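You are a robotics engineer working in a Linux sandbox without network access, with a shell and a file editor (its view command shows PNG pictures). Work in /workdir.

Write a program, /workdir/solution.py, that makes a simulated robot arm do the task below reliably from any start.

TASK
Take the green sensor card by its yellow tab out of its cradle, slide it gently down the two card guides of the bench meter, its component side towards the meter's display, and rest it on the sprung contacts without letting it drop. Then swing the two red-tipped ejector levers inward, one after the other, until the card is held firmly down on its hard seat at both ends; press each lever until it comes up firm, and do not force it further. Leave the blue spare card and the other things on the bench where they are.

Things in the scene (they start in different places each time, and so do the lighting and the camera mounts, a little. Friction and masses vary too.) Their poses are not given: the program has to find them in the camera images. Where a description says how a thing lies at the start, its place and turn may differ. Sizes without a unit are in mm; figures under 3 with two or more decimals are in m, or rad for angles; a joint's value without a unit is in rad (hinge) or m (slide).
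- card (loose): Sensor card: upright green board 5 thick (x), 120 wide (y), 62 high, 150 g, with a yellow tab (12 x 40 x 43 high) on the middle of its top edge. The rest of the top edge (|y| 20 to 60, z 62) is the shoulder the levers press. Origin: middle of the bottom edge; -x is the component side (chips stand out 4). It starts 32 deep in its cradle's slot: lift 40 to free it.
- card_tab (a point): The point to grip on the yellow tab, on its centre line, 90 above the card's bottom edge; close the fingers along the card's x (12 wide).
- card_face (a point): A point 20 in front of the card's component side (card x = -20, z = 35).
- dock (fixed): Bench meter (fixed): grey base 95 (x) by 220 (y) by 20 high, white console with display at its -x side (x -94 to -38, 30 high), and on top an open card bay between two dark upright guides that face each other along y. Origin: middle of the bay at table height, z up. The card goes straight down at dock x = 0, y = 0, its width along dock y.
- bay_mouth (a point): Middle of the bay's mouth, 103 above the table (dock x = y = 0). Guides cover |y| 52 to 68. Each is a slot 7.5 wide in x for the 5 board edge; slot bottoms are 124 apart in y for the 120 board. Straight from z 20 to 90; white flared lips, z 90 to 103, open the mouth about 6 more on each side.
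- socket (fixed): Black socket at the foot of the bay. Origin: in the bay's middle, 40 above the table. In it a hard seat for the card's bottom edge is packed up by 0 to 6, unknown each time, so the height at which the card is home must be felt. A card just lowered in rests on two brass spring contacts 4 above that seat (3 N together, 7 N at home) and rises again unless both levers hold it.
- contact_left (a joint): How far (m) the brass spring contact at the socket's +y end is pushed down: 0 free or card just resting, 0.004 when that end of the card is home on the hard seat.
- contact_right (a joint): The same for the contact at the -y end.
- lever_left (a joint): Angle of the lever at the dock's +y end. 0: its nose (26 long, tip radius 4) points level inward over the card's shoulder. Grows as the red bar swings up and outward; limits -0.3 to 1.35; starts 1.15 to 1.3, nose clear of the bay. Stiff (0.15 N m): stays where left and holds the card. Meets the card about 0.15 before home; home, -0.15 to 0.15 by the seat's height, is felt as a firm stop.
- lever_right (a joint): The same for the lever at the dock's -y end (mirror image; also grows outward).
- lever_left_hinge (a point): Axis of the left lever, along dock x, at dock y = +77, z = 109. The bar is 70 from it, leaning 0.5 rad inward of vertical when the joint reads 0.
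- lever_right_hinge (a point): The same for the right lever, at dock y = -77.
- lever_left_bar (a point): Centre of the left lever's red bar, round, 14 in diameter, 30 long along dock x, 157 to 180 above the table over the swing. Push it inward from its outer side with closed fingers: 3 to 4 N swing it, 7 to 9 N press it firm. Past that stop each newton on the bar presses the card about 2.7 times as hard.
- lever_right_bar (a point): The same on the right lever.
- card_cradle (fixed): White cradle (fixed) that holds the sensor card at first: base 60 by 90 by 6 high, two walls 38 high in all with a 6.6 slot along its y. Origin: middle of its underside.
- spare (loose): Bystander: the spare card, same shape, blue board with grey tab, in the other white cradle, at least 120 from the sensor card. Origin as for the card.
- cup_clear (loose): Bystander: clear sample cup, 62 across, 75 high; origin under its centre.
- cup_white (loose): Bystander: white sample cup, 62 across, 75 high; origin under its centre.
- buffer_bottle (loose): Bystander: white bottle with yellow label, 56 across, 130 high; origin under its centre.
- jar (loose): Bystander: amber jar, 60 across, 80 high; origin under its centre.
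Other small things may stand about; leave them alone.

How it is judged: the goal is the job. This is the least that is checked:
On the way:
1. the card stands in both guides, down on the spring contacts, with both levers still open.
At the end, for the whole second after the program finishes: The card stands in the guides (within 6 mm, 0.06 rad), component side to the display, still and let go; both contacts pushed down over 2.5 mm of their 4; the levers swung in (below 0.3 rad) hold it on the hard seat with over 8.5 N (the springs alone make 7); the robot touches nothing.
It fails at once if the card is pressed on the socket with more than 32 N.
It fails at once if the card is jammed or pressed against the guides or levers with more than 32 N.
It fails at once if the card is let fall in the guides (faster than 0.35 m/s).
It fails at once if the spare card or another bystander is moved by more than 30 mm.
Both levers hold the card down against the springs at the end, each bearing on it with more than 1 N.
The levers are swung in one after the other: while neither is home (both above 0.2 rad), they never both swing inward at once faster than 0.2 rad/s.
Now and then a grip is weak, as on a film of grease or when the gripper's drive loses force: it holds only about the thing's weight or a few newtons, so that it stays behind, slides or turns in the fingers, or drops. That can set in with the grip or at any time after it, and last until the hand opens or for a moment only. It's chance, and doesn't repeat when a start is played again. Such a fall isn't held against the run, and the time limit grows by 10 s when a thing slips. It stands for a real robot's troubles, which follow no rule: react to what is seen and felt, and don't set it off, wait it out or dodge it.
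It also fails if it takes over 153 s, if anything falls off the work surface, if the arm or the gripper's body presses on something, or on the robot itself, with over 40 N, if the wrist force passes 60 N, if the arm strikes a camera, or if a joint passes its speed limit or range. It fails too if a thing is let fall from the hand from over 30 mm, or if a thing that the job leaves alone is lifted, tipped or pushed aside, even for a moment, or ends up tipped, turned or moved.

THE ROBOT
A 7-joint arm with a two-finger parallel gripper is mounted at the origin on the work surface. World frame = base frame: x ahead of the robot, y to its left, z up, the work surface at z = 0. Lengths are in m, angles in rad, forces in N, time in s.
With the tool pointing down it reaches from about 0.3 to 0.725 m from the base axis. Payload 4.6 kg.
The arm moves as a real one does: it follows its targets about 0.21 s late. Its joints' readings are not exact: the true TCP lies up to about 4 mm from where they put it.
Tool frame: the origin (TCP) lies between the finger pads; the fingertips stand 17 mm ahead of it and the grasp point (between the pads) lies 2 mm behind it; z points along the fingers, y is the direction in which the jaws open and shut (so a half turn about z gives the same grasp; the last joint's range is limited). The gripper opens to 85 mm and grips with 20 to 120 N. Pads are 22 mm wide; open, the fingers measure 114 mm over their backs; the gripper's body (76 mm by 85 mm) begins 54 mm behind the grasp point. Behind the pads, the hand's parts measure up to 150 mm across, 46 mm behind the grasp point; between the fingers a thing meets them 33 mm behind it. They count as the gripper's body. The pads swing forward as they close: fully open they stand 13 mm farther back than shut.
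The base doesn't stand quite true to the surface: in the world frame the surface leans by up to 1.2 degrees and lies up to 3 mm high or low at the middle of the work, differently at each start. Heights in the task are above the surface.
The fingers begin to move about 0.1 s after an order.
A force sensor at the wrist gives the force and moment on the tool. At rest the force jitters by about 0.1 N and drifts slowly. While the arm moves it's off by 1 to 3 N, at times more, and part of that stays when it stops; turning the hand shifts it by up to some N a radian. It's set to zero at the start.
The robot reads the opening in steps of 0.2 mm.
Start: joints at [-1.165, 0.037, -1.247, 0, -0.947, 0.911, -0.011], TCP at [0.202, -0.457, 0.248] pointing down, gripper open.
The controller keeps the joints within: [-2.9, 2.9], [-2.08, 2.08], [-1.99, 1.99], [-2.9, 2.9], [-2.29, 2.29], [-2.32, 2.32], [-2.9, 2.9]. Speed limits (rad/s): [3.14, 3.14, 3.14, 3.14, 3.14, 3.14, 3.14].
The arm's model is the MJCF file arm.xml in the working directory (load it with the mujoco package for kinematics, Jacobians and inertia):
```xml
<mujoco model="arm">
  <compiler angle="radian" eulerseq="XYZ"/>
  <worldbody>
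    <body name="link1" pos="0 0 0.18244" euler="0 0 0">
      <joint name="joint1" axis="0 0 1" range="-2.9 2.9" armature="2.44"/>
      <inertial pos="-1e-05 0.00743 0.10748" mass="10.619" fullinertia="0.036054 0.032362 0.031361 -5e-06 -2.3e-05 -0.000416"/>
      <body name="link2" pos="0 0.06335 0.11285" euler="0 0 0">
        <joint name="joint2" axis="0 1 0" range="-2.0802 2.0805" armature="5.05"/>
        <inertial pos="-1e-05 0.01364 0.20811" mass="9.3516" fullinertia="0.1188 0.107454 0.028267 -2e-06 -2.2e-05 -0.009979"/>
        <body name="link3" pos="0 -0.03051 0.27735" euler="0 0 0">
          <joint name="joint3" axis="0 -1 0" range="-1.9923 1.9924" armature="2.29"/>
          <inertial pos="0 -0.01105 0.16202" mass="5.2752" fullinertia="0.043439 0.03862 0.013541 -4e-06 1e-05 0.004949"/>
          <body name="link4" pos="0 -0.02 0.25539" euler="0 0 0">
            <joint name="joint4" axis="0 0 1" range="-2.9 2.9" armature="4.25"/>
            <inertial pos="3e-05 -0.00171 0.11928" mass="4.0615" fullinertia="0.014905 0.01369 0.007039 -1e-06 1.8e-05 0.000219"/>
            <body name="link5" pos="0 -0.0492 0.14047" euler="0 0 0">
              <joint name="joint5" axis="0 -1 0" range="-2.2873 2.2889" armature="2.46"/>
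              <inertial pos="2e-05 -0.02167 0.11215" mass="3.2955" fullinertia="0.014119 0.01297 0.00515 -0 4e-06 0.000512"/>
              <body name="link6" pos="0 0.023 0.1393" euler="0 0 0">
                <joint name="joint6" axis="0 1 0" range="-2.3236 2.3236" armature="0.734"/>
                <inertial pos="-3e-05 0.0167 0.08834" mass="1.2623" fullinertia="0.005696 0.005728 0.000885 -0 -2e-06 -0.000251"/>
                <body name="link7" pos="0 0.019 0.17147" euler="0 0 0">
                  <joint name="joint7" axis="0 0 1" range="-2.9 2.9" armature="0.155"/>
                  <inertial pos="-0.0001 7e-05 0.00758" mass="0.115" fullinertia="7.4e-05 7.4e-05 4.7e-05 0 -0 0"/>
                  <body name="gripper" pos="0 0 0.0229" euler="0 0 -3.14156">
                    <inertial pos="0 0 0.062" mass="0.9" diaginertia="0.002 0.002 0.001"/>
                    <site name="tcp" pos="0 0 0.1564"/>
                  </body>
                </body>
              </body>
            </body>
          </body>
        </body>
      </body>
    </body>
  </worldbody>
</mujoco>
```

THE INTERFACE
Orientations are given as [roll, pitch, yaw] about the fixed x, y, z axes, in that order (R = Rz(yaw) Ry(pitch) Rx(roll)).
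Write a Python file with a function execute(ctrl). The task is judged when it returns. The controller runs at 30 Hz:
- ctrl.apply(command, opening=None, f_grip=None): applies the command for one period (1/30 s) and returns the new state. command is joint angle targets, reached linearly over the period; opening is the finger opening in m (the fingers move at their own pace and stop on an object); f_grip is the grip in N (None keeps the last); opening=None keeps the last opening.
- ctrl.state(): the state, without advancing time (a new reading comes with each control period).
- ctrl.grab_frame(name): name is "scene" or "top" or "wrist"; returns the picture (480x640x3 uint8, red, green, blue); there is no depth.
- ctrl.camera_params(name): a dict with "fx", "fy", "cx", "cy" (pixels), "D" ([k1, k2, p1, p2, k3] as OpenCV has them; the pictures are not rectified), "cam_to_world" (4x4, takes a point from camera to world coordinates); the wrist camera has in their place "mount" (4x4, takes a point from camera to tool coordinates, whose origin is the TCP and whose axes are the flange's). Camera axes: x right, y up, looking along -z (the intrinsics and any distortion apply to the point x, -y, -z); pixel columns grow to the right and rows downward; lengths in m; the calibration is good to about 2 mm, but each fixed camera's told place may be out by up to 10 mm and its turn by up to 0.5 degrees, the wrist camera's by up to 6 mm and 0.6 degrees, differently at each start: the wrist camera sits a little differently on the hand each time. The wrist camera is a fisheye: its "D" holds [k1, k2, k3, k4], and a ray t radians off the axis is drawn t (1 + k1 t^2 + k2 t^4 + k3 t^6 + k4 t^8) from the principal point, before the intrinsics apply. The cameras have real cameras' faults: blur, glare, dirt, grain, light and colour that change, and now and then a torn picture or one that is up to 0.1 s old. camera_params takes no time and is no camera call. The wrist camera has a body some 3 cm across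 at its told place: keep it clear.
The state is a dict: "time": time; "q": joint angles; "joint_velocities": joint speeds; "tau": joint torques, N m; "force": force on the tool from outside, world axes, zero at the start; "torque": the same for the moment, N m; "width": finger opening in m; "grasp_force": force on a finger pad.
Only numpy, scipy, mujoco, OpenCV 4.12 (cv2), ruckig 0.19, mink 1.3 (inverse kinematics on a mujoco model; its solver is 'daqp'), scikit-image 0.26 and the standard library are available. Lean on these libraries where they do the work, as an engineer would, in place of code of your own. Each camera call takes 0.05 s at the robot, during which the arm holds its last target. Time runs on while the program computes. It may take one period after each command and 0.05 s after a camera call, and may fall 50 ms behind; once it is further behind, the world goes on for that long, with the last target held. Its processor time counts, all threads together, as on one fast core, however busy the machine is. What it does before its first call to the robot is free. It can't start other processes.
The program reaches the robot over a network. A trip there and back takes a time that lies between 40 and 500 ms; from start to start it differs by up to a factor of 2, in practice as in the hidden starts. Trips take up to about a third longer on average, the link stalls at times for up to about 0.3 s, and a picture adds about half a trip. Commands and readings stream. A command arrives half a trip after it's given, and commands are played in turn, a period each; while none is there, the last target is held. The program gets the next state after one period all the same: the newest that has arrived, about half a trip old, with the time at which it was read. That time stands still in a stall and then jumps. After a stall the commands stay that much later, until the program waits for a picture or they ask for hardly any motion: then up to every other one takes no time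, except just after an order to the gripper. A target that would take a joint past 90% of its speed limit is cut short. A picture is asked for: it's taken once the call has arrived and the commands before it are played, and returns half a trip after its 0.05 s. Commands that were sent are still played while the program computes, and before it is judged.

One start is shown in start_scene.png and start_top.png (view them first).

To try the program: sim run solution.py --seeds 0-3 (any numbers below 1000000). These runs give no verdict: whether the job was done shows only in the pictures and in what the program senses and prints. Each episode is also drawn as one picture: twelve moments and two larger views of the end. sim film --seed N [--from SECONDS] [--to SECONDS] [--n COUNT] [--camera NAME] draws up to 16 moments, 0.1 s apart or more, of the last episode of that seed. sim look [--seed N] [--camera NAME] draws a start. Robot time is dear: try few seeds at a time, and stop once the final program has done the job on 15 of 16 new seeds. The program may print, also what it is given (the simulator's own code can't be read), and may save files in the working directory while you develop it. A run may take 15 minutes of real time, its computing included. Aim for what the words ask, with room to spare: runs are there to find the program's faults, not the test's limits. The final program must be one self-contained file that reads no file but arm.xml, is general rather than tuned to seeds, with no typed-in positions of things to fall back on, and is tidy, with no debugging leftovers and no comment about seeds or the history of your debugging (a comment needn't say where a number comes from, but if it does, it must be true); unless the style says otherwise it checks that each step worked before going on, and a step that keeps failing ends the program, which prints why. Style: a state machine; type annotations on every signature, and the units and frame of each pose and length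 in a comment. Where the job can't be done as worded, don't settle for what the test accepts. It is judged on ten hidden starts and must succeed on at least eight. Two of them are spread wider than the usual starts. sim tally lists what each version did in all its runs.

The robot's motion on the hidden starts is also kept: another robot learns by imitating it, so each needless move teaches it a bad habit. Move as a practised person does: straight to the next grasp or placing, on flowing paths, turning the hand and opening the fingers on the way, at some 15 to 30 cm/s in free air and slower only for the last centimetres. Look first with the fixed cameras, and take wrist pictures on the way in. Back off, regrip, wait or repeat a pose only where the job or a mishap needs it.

View /workdir/start_scene.png

View /workdir/start_top.png

```bash
cd /workdir; ls -la; sim --help; sim run --help; sim look --help; sim film --help; nproc; python -V
```

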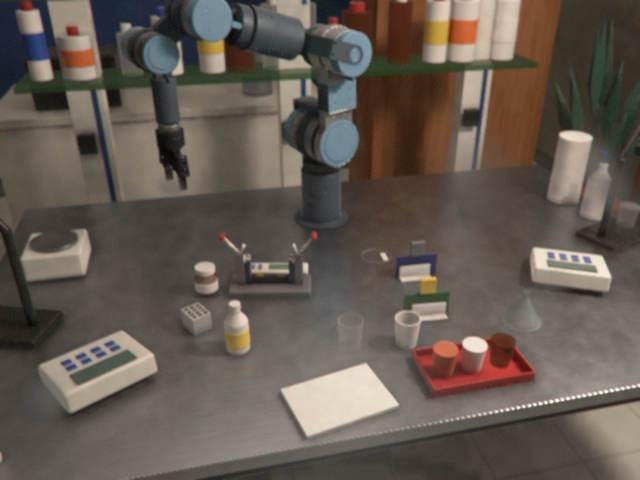

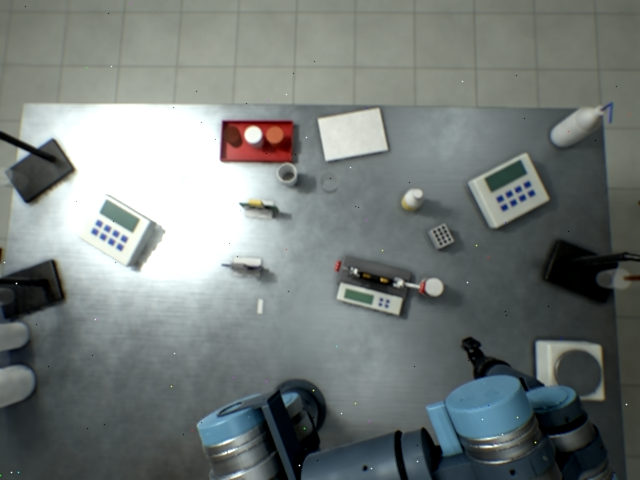

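```text
total 712
drwxr-xr-x  3 agent agent   4096 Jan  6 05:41 .
drwxr-xr-x 23 root  root    4096 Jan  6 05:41 ..
-rw-r--r--  1 agent agent   2422 Jan  1  1970 arm.xml
drwxr-xr-x  2 agent agent   4096 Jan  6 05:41 pics
-rw-r--r--  1 agent agent 400746 Jan  1  1970 start_scene.png
-rw-r--r--  1 agent agent 311008 Jan  1  1970 start_top.png
usage: sim [-h] {run,look,film,tally} ...

positional arguments:
  {run,look,film,tally}

options:
  -h, --help            show this help message and exit
usage: sim run [-h] [--seeds SEEDS] [--film] program

positional arguments:
  program

options:
  -h, --help     show this help message and exit
  --seeds SEEDS
  --film
usage: sim look [-h] [--seed SEED] [--camera CAMERA]

options:
  -h, --help       show this help message and exit
  --seed SEED
  --camera CAMERA
usage: sim film [-h] [--seed SEED] [--from START] [--to STOP] [--n N]
                [--camera CAMERA]

options:
  -h, --help       show this help message and exit
  --seed SEED
  --from START
  --to STOP
  --n N
  --camera CAMERA
4
Python 3.13.15
```

```bash
cd /workdir; for s in 1 2 3; do for c in scene top wrist; do sim look --seed $s --camera $c; done; done; ls pics; sim tally
```

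```text
picture: /workdir/pics/look_1.png
picture: /workdir/pics/look_2.png
picture: /workdir/pics/look_3.png
picture: /workdir/pics/look_4.png
picture: /workdir/pics/look_5.png
picture: /workdir/pics/look_6.png
picture: /workdir/pics/look_7.png
picture: /workdir/pics/look_8.png
picture: /workdir/pics/look_9.png
look_1.png
look_2.png
look_3.png
look_4.png
look_5.png
look_6.png
look_7.png
look_8.png
look_9.png
no runs yet
```

```bash
cd /workdir; python -c "
import cv2,numpy as np
im=[cv2.imread(f'pics/look_{i}.png') for i in range(1,10)]
print([i.shape for i in im])
cv2.imwrite('m.png',np.vstack([np.hstack(im[3*i:3*i+3]) for i in range(3)]))"
```

View /workdir/m.png

```text
[(480, 640, 3), (480, 640, 3), (480, 640, 3), (480, 640, 3), (480, 640, 3), (480, 640, 3), (480, 640, 3), (480, 640, 3), (480, 640, 3)]
```

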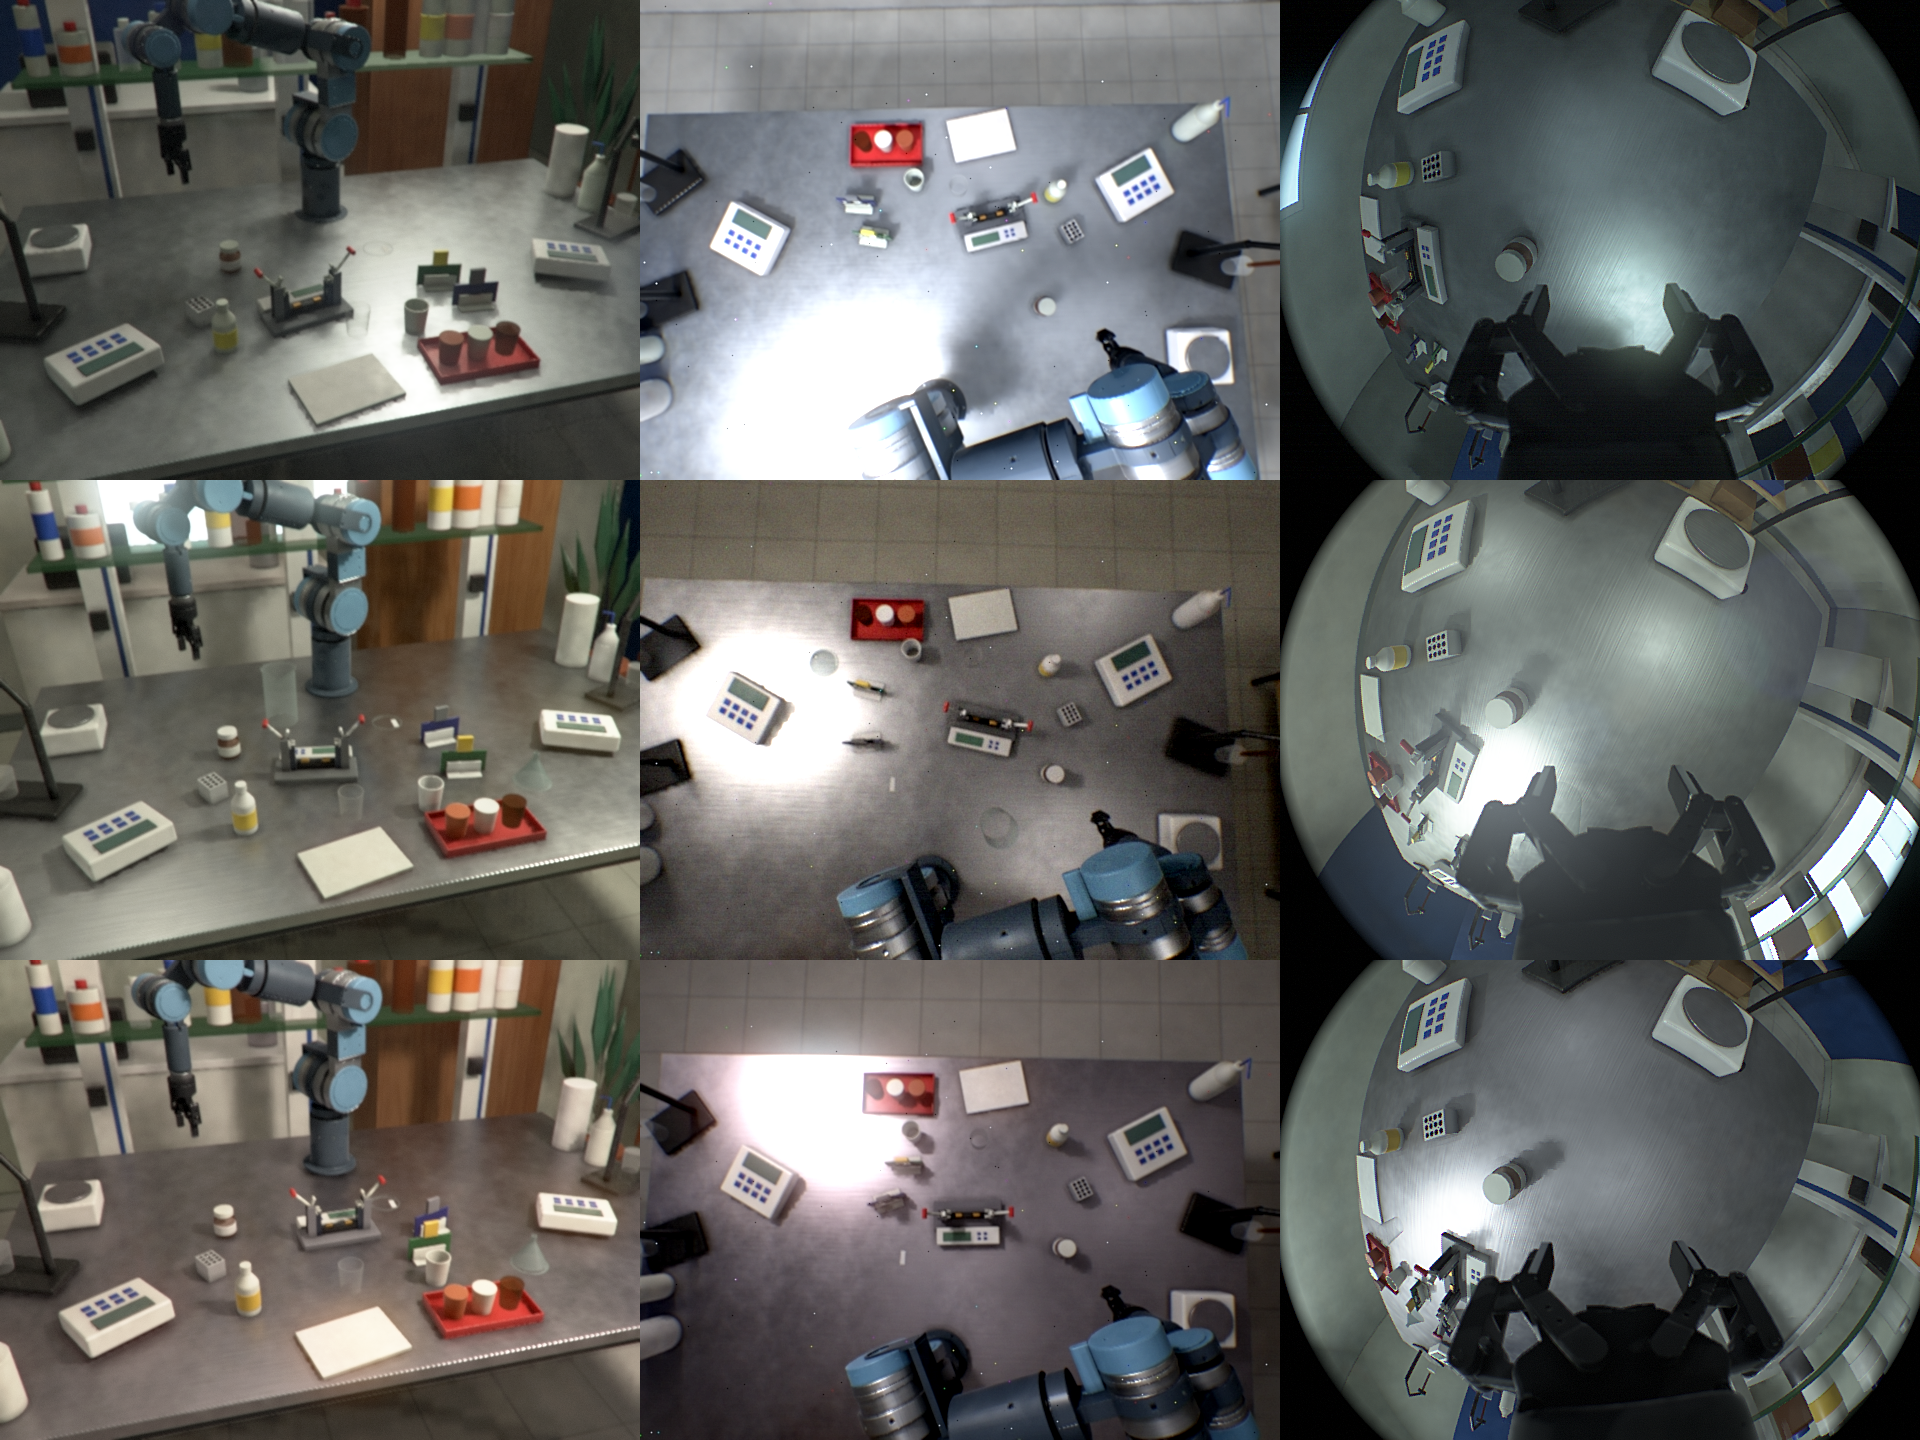

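```bash
cd /workdir; mkdir -p data; cat > probe0.py <<'E'
import numpy as np, pickle, time, os, glob
def execute(ctrl):
    np.set_printoptions(precision=4,suppress=True)
    out={}
    s=ctrl.state(); print(s)
    for n in ('scene','top','wrist'):
        p=ctrl.camera_params(n); print(n,p)
        t=ctrl.state()['time']
        out[n]=(p,ctrl.grab_frame(n)); print(t,ctrl.state()['time'])
    q=np.array(s['q'])
    for i in range(30):
        qq=q.copy(); qq[0]+=0.002*min(i,10)
        s=ctrl.apply(qq); print(i,round(s['time'],3),s['q'][0]-q[0],s['force'])
    k=len(glob.glob('data/p0_*'))
    pickle.dump(out,open(f'data/p0_{k}.pkl','wb'))
E
sim run probe0.py --seeds 1; ls data pics
```

```text
seed 1: ran (4.99 s)
  peaks (forces smoothed over 0.04 s; joint_speed as a share of its limit): {'wrist_N': 0.15, 'joint_speed': 0.02}
  printed:
    {'time': 0.0, 'q': array([-1.1653,  0.0371, -1.2472,  0.0001, -0.9472,  0.9107, -0.0113]), 'joint_velocities': array([-0.0019, -0.0011,  0.0022,  0.0019,  0.0007,  0.0011,  0.0009]), 'tau': array([  0.83  , -55.1379,  48.2889,  -2.2613,   5.4224,   0.0084,
             0.0555]), 'force': array([0., 0., 0.]), 'torque': array([ 0.0044, -0.01  ,  0.003 ]), 'grasp_force': 0.0, 'width': 0.085459}
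    scene {'fx': 605.0666666666666, 'fy': 605.0666666666666, 'cx': 336.3, 'cy': 253.76666666666665, 'D': array([-0.0024,  0.    ,  0.    ,  0.    ,  0.    ]), 'cam_to_world': array([[ 0.2565, -0.4562,  0.8521,  1.8602],
           [ 0.9665,  0.1165, -0.2286, -0.4427],
           [ 0.0051,  0.8822,  0.4708,  0.8543],
           [ 0.    ,  0.    ,  0.    ,  1.    ]])}
    0.0 0.5167
    top {'fx': 390.7, 'fy': 390.15, 'cx': 324.14, 'cy': 242.49, 'D': array([-0.0551,  0.0623, -0.0006,  0.0009, -0.0206]), 'cam_to_world': array([[-0.02  ,  0.9947, -0.1008,  0.3873],
           [-0.9998, -0.0203, -0.0022, -0.0846],
           [-0.0043,  0.1007,  0.9949,  1.2737],
           [ 0.    ,  0.    ,  0.    ,  1.    ]])}
    0.5167 1.3583
    wrist {'fx': 213.0, 'fy': 213.1, 'cx': 319.5, 'cy': 239.5, 'D': array([-0.0129, -0.0052,  0.    ,  0.    ]), 'mount': array([[-0.0005,  0.9447,  0.3279,  0.0848],
           [ 1.    ,  0.0004,  0.0003, -0.0094],
           [ 0.0001,  0.3279, -0.9447, -0.1258],
           [ 0.    ,  0.    ,  0.    ,  1.    ]])}
    1.3583 2.1417
    0 2.175 -2.859049690773219e-06 [-0.0187  0.2121  0.2933]
    1 2.208 -4.969538782928495e-06 [ 0.0371 -0.0688  0.0906]
    2 2.242 3.4449045915874166e-06 [ 0.0428 -0.1037  0.2182]
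    3 2.35 -1.0688285321247548e-06 [-0.0118 -0.0522 -0.019 ]
    4 2.383 -1.6268187279511181e-06 [ 0.1197 -0.0734 -0.0839]
    5 2.417 -1.1785125497709714e-06 [0.0013 0.0455 0.0465]
    6 2.45 -1.8560782486520822e-06 [-0.0257  0.143   0.0649]
    7 2.483 -3.8428836122150756e-06 [-0.1792  0.2834 -0.1909]
    8 2.517 -8.505190254304296e-07 [-0.2043 -0.1313 -0.0165]
    9 2.542 -3.869259297628602e-06 [-0.0697  0.2276 -0.0734]
    10 2.55 1.4455838019955536e-06 [-0.0964  0.0244  0.064 ]
    11 2.583 -6.443915792075927e-07 [-0.202   0.1016  0.2155]
    12 2.617 -1.8635792604637658e-06 [-0.0231  0.0168  0.1731]
    13 2.65 -7.495935608448079e-06 [-0.1759  0.199   0.1439]
    14 2.683 -3.817059479382934e-06 [0.1902 0.0295 0.1406]
    15 2.75 2.9881918433005694e-06 [ 0.1373 -0.0452 -0.0302]
    16 2.783 -2.9741282550066472e-06 [0.0517 0.2037 0.2066]
    17 2.817 2.5444031706012282e-06 [-0.2458 -0.0827  0.1306]
    18 2.833 -1.1536848676385603e-07 [-0.1291  0.201  -0.0959]
    19 2.867 0.0002300195244098191 [-0.3269  0.347   0.0619]
    20 2.9 0.0008464430512666876 [-0.4906  0.1106 -0.1496]
    21 2.933 0.0018019454863467121 [-0.6789 -0.0257  0.4167]
    22 2.975 0.003387307489220559 [-0.8805  0.112  -0.1868]
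    23 3.008 0.0048880010280625275 [-0.6179  0.2386 -0.0026]
    24 3.042 0.006543599977732351 [-0.068  -0.103  -0.2038]
    25 3.075 0.008308818470479595 [-0.2038  0.0684  0.0696]
    26 3.108 0.010159508626508496 [ 0.0873 -0.0259 -0.3111]
    27 3.108 0.010159508626508496 [ 0.0873 -0.0259 -0.3111]
    28 3.142 0.012035674870432223 [0.1563 0.4566 0.0526]
    29 3.175 0.013770814890760708 [ 0.3895  0.1547 -0.0581]
seed 1 drawn, picture: /workdir/pics/film_1_1.png
1 run
data:
p0_0.pkl

pics:
film_1_1.png
look_1.png
look_2.png
look_3.png
look_4.png
look_5.png
look_6.png
look_7.png
look_8.png
look_9.png
```

```bash
cd /workdir; mkdir -p looks; time (for s in $(seq 0 23); do for c in scene top; do f=$(sim look --seed $s --camera $c | awk '{print $2}'); mv $f looks/${c}_$s.png; done; done); sim tally; python -c "
import cv2,numpy as np
for c,sl in (('scene',np.s_[190:370,170:530]),('top',np.s_[150:330,150:510])):
  for k in range(2):
    im=[cv2.resize(cv2.imread(f'looks/{c}_{i}.png')[sl],None,fx=1.8,fy=1.8,interpolation=cv2.INTER_CUBIC) for i in range(12*k,12*k+12)]
    cv2.imwrite(f'm_{c}{k}.png',np.vstack([np.hstack(im[3*i:3*i+3]) for i in range(4)]))"
```

View /workdir/m_scene0.png

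View /workdir/m_top0.png

View /workdir/m_scene1.png

View /workdir/m_top1.png

```text
version 1, probe0.py: 1 runs, on seeds 1; peak wrist force 0 N, highest fall 0 mm, largest shift of a thing to be left alone 0 mm
The program as it stands hasn't run.

real	2m6.468s
user	0m1.395s
sys	0m0.343s
```

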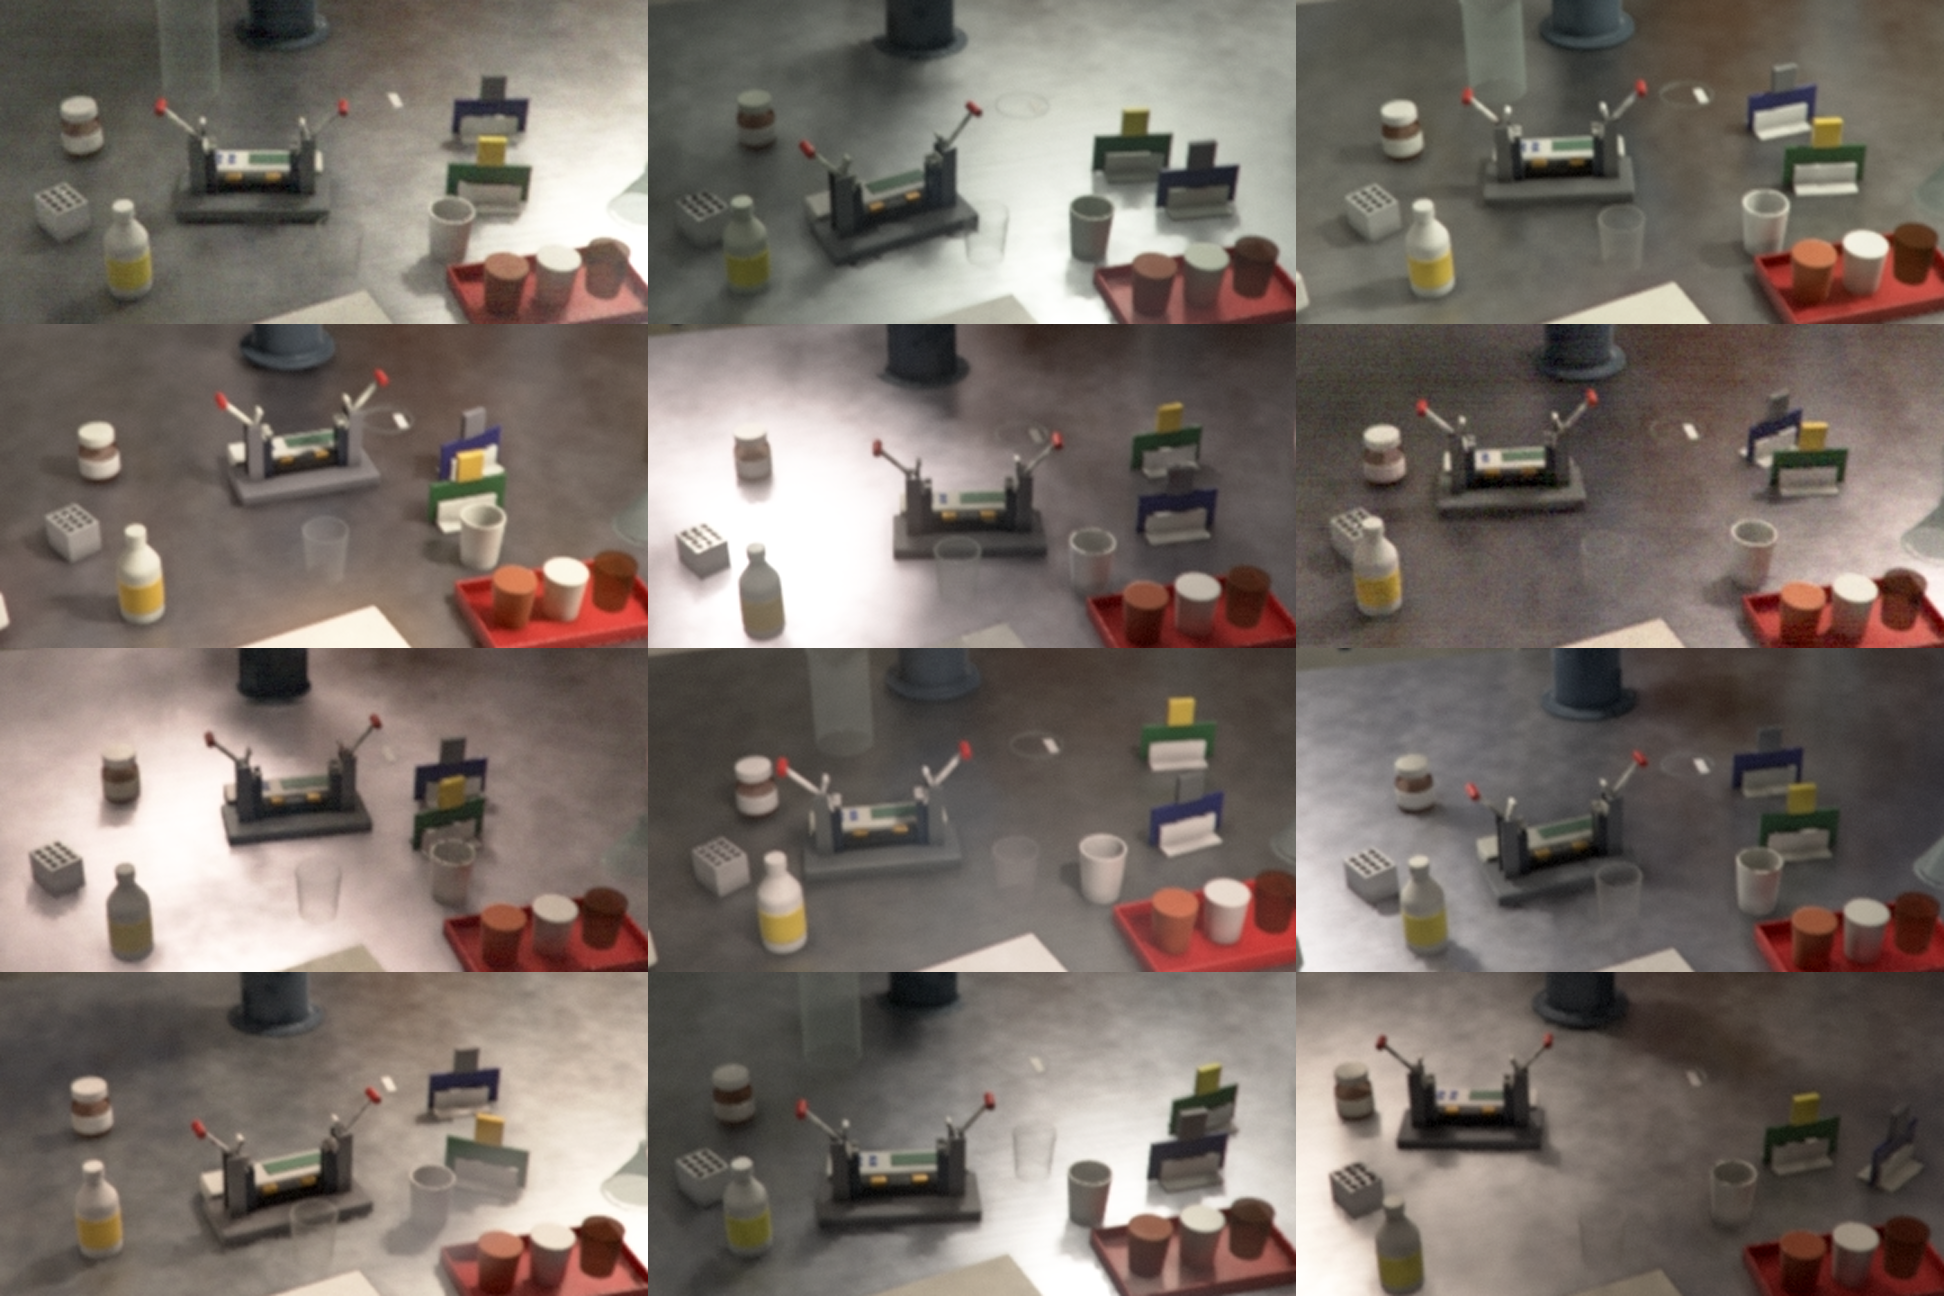

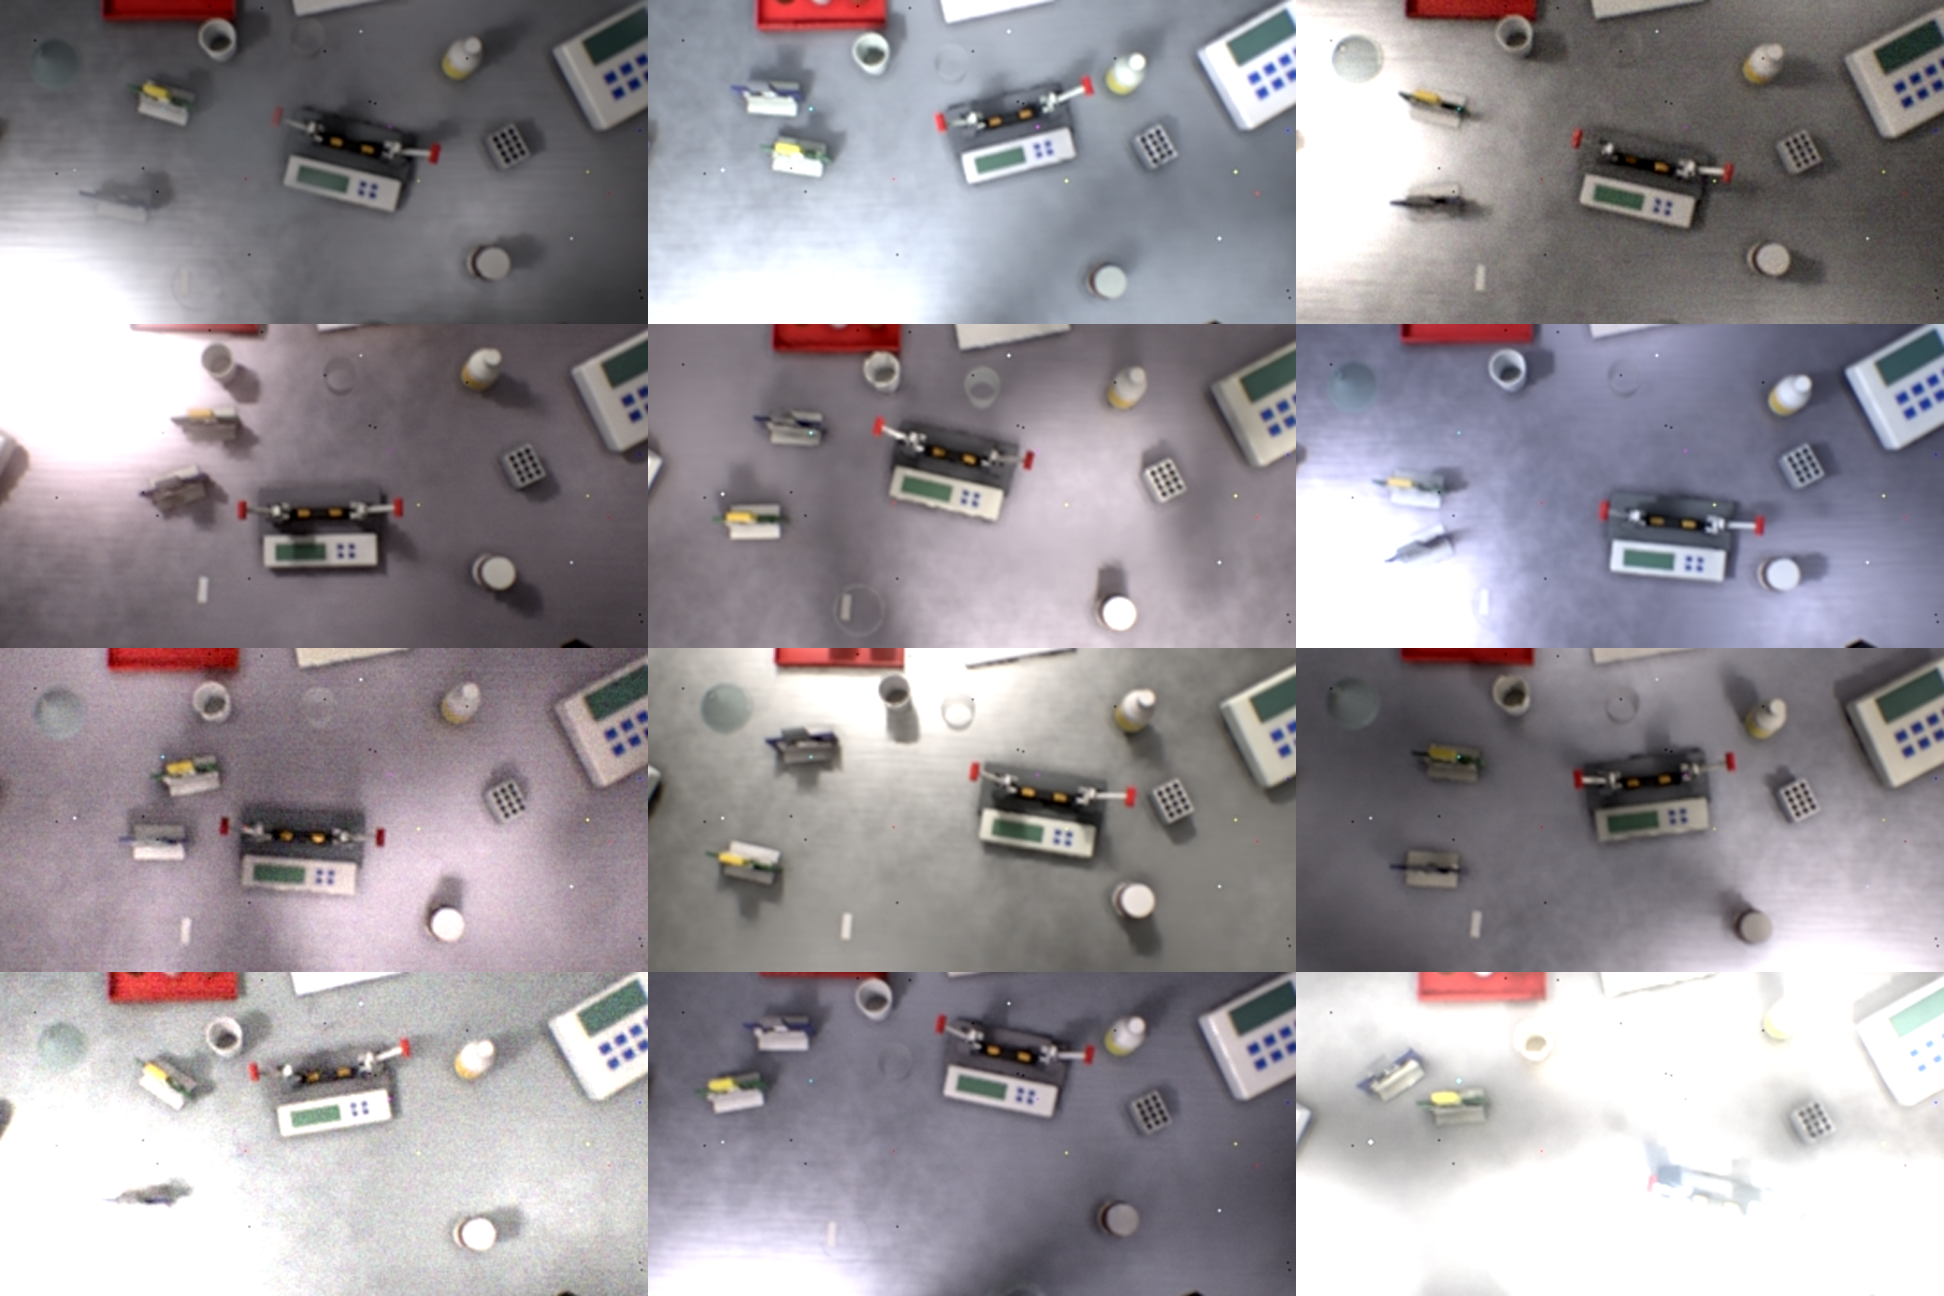

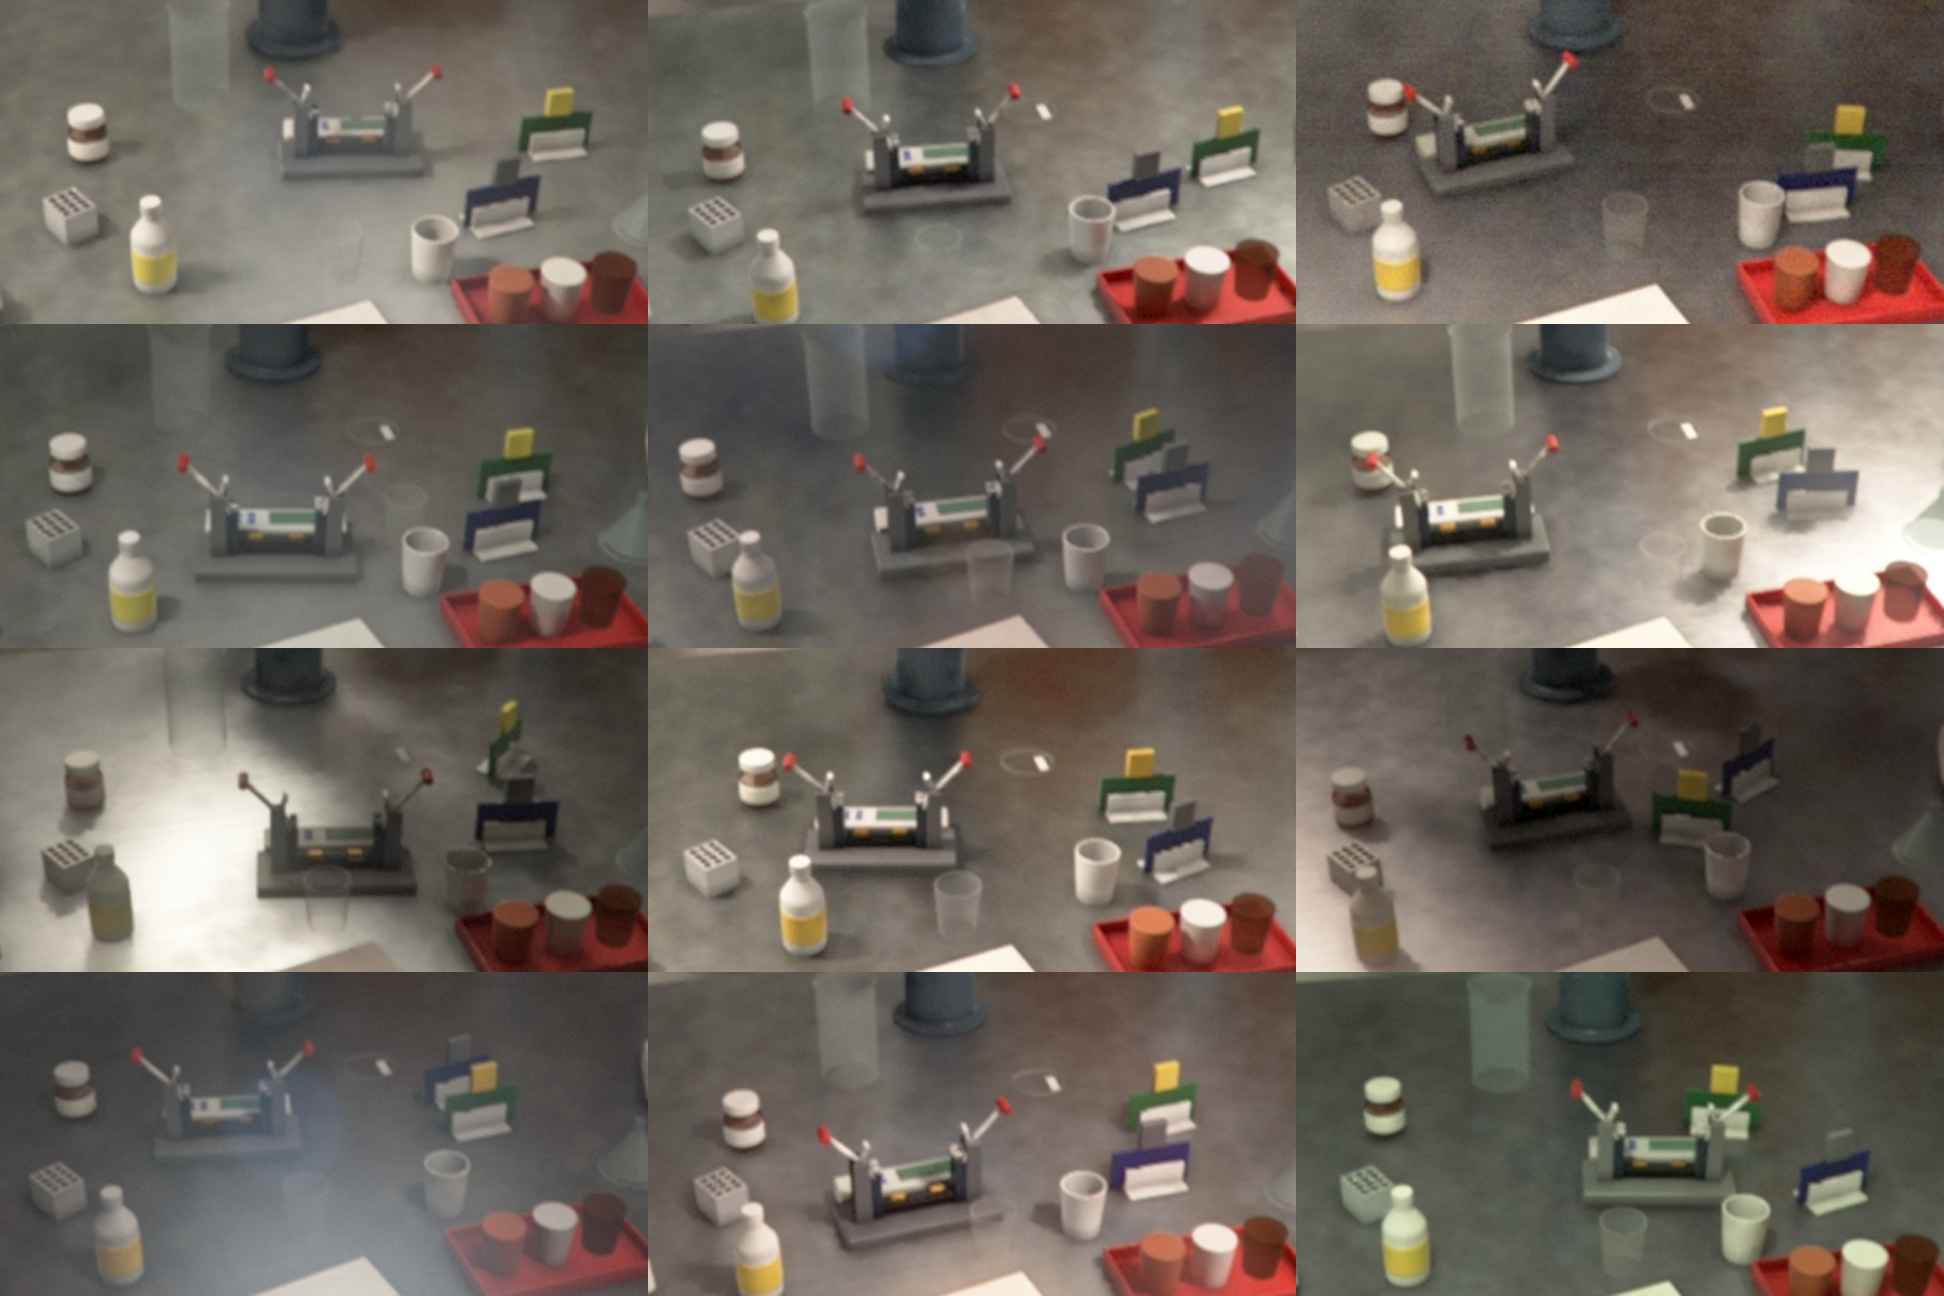

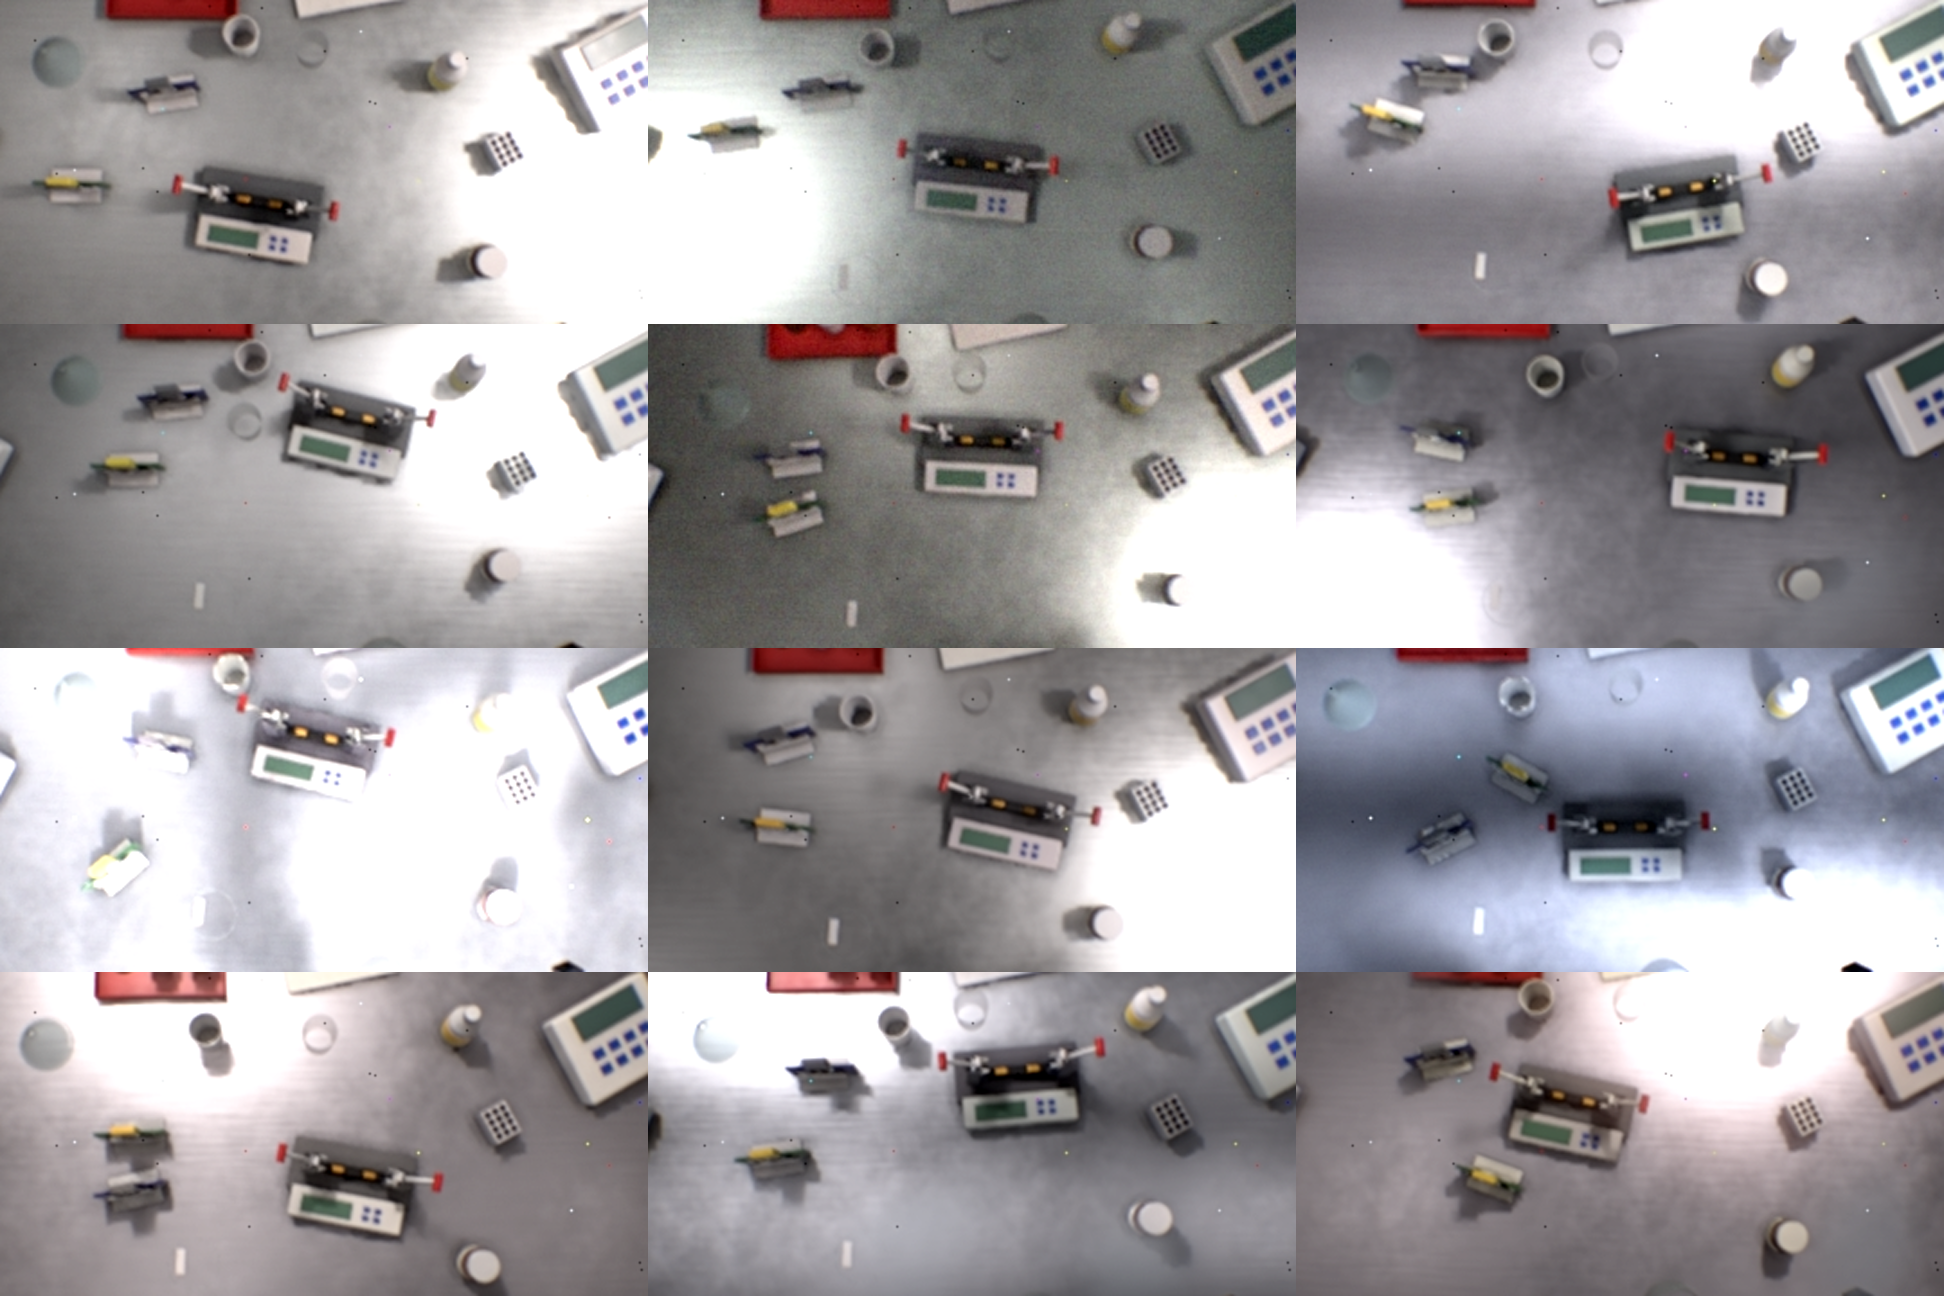

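```bash
cd /workdir; cat > base.py <<'E'
import numpy as np, mujoco, mink, cv2, pickle, glob
from scipy.spatial.transform import Rotation as Rot
DT=1/30
class Kin:
    def __init__(s):
        s.m=mujoco.MjModel.from_xml_path('arm.xml'); s.c=mink.Configuration(s.m); s.f=mink.Configuration(s.m)
        s.t=mink.FrameTask('tcp','site',1.0,0.5,lm_damping=1e-3)
        s.p=mink.PostureTask(s.m,cost=np.array([0,0,0,1e-2,0,1e-2,0]))
        s.lim=[mink.ConfigurationLimit(s.m)]
    def fk(s,q):
        s.f.update(np.array(q)); return s.f.get_transform_frame_to_world('tcp','site').as_matrix()
    def ik(s,T,q,n=3):
        s.c.update(np.array(q)); s.t.set_target(mink.SE3.from_matrix(T))
        for i in range(n):
            v=mink.solve_ik(s.c,[s.t,s.p],1.0,'daqp',damping=1e-6,limits=s.lim); s.c.integrate_inplace(v,1.0)
        return s.c.q.copy()
def down(p,yaw):
    T=np.eye(4); T[:3,:3]=Rot.from_euler('xyz',[np.pi,0,yaw]).as_matrix(); T[:3,3]=p; return T
E
python -c "
from base import *
import time
np.set_printoptions(precision=3,suppress=True)
k=Kin(); q0=np.array([-1.165, 0.037, -1.247, 0, -0.947, 0.911, -0.011]); T=k.fk(q0); print(T, Rot.from_matrix(T[:3,:3]).as_euler('xyz'))
k.p.set_target(q0)
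for p in ([.4,0,.3],[.4,0,.1],[.65,.3,.1],[.65,.3,.3],[.35,.2,.1],[.7,0.15,.28]):
  for yaw in (-np.pi/2,np.pi/2):
    t=time.time();q=k.ik(down(p,yaw),q0,50);print(p,yaw,q,(k.fk(q)[:3,3]-p)*1e3,(time.time()-t)/50)
d=pickle.load(open('data/p0_0.pkl','rb'))
def bp(n,u,v,z):
    p=d[n][0];T=p['cam_to_world'];r=T[:3,:3]@[(u-p['cx'])/p['fx'],-(v-p['cy'])/p['fy'],-1];return T[:3,3]+r*(z-T[2,3])/r[2]
print(bp('scene',258,272,.162),bp('scene',351,250,.162),bp('scene',440,258,.09))
print(bp('top',313,218,.162),bp('top',394,198,.162),bp('top',227,233,.1))
print(bp('top',358,345,0), bp('scene',281,235,0))
"; python -c "
import mujoco
m=mujoco.MjModel.from_xml_path('/workdir/arm.xml'); mujoco.Renderer(m)" 2>&1 | tail -1
```

```text
[[ 0.405 -0.914 -0.     0.202]
 [-0.914 -0.405  0.    -0.457]
 [-0.    -0.    -1.     0.248]
 [ 0.     0.     0.     1.   ]] [-3.142  0.    -1.154]
[0.4, 0, 0.3] -1.5707963267948966 [-0.014 -0.243 -1.365  0.    -1.108  0.911  1.557] [-0. -0. -0.] 0.00014249801635742186
[0.4, 0, 0.3] 1.5707963267948966 [-0.014 -0.243 -1.365  0.    -1.108  0.911 -1.585] [ 0.  0. -0.] 0.00013495445251464843
[0.4, 0, 0.1] -1.5707963267948966 [-0.014 -0.385 -1.992  0.    -0.64   0.894  1.557] [ 0.009 -0.     0.008] 0.0001261615753173828
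[0.4, 0, 0.1] 1.5707963267948966 [-0.014 -0.385 -1.992  0.    -0.64   0.894 -1.585] [ 0.009 -0.     0.008] 0.00012217044830322265
[0.65, 0.3, 0.1] -1.5707963267948966 [ 0.425  0.89  -0.512  0.    -0.828  0.911  1.995] [ 0.  0. -0.] 0.00011673450469970703
[0.65, 0.3, 0.1] 1.5707963267948966 [ 0.425  0.89  -0.512  0.    -0.828  0.911 -1.146] [0. 0. 0.] 0.000115966796875
[0.65, 0.3, 0.3] -1.5707963267948966 [ 0.425  0.902 -0.108  0.    -1.019  1.113  1.995] [-34.575 -15.629 -34.655] 0.0001182413101196289
[0.65, 0.3, 0.3] 1.5707963267948966 [ 0.425  0.908 -0.098  0.    -1.025  1.111 -1.146] [-34.667 -15.671 -34.629] 0.00012054443359375
[0.35, 0.2, 0.1] -1.5707963267948966 [ 0.505 -0.379 -1.992  0.    -0.617  0.911  2.076] [-0. -0.  0.] 0.00011610984802246094
[0.35, 0.2, 0.1] 1.5707963267948966 [ 0.505 -0.379 -1.992  0.    -0.617  0.911 -1.066] [ 0. -0.  0.] 0.00011885643005371093
[0.7, 0.15, 0.28] -1.5707963267948966 [ 0.203  1.619  1.07   0.    -1.365  1.227  1.774] [-98.794 -20.359 -58.218] 0.00011914730072021485
[0.7, 0.15, 0.28] 1.5707963267948966 [ 0.203  0.906 -0.13   0.    -1.034  1.071 -1.368] [-33.856  -6.977 -29.427] 0.00011531352996826172
[ 0.649 -0.304  0.162] [ 0.597 -0.066  0.162] [0.568 0.189 0.09 ]
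[ 0.572 -0.051  0.162] [ 0.625 -0.287  0.162] [0.541 0.212 0.1  ]
[ 0.185 -0.183  0.   ] [ 0.148 -0.166  0.   ]
AttributeError: module 'mujoco.rendering.classic.gl_context' has no attribute 'GLContext'
```

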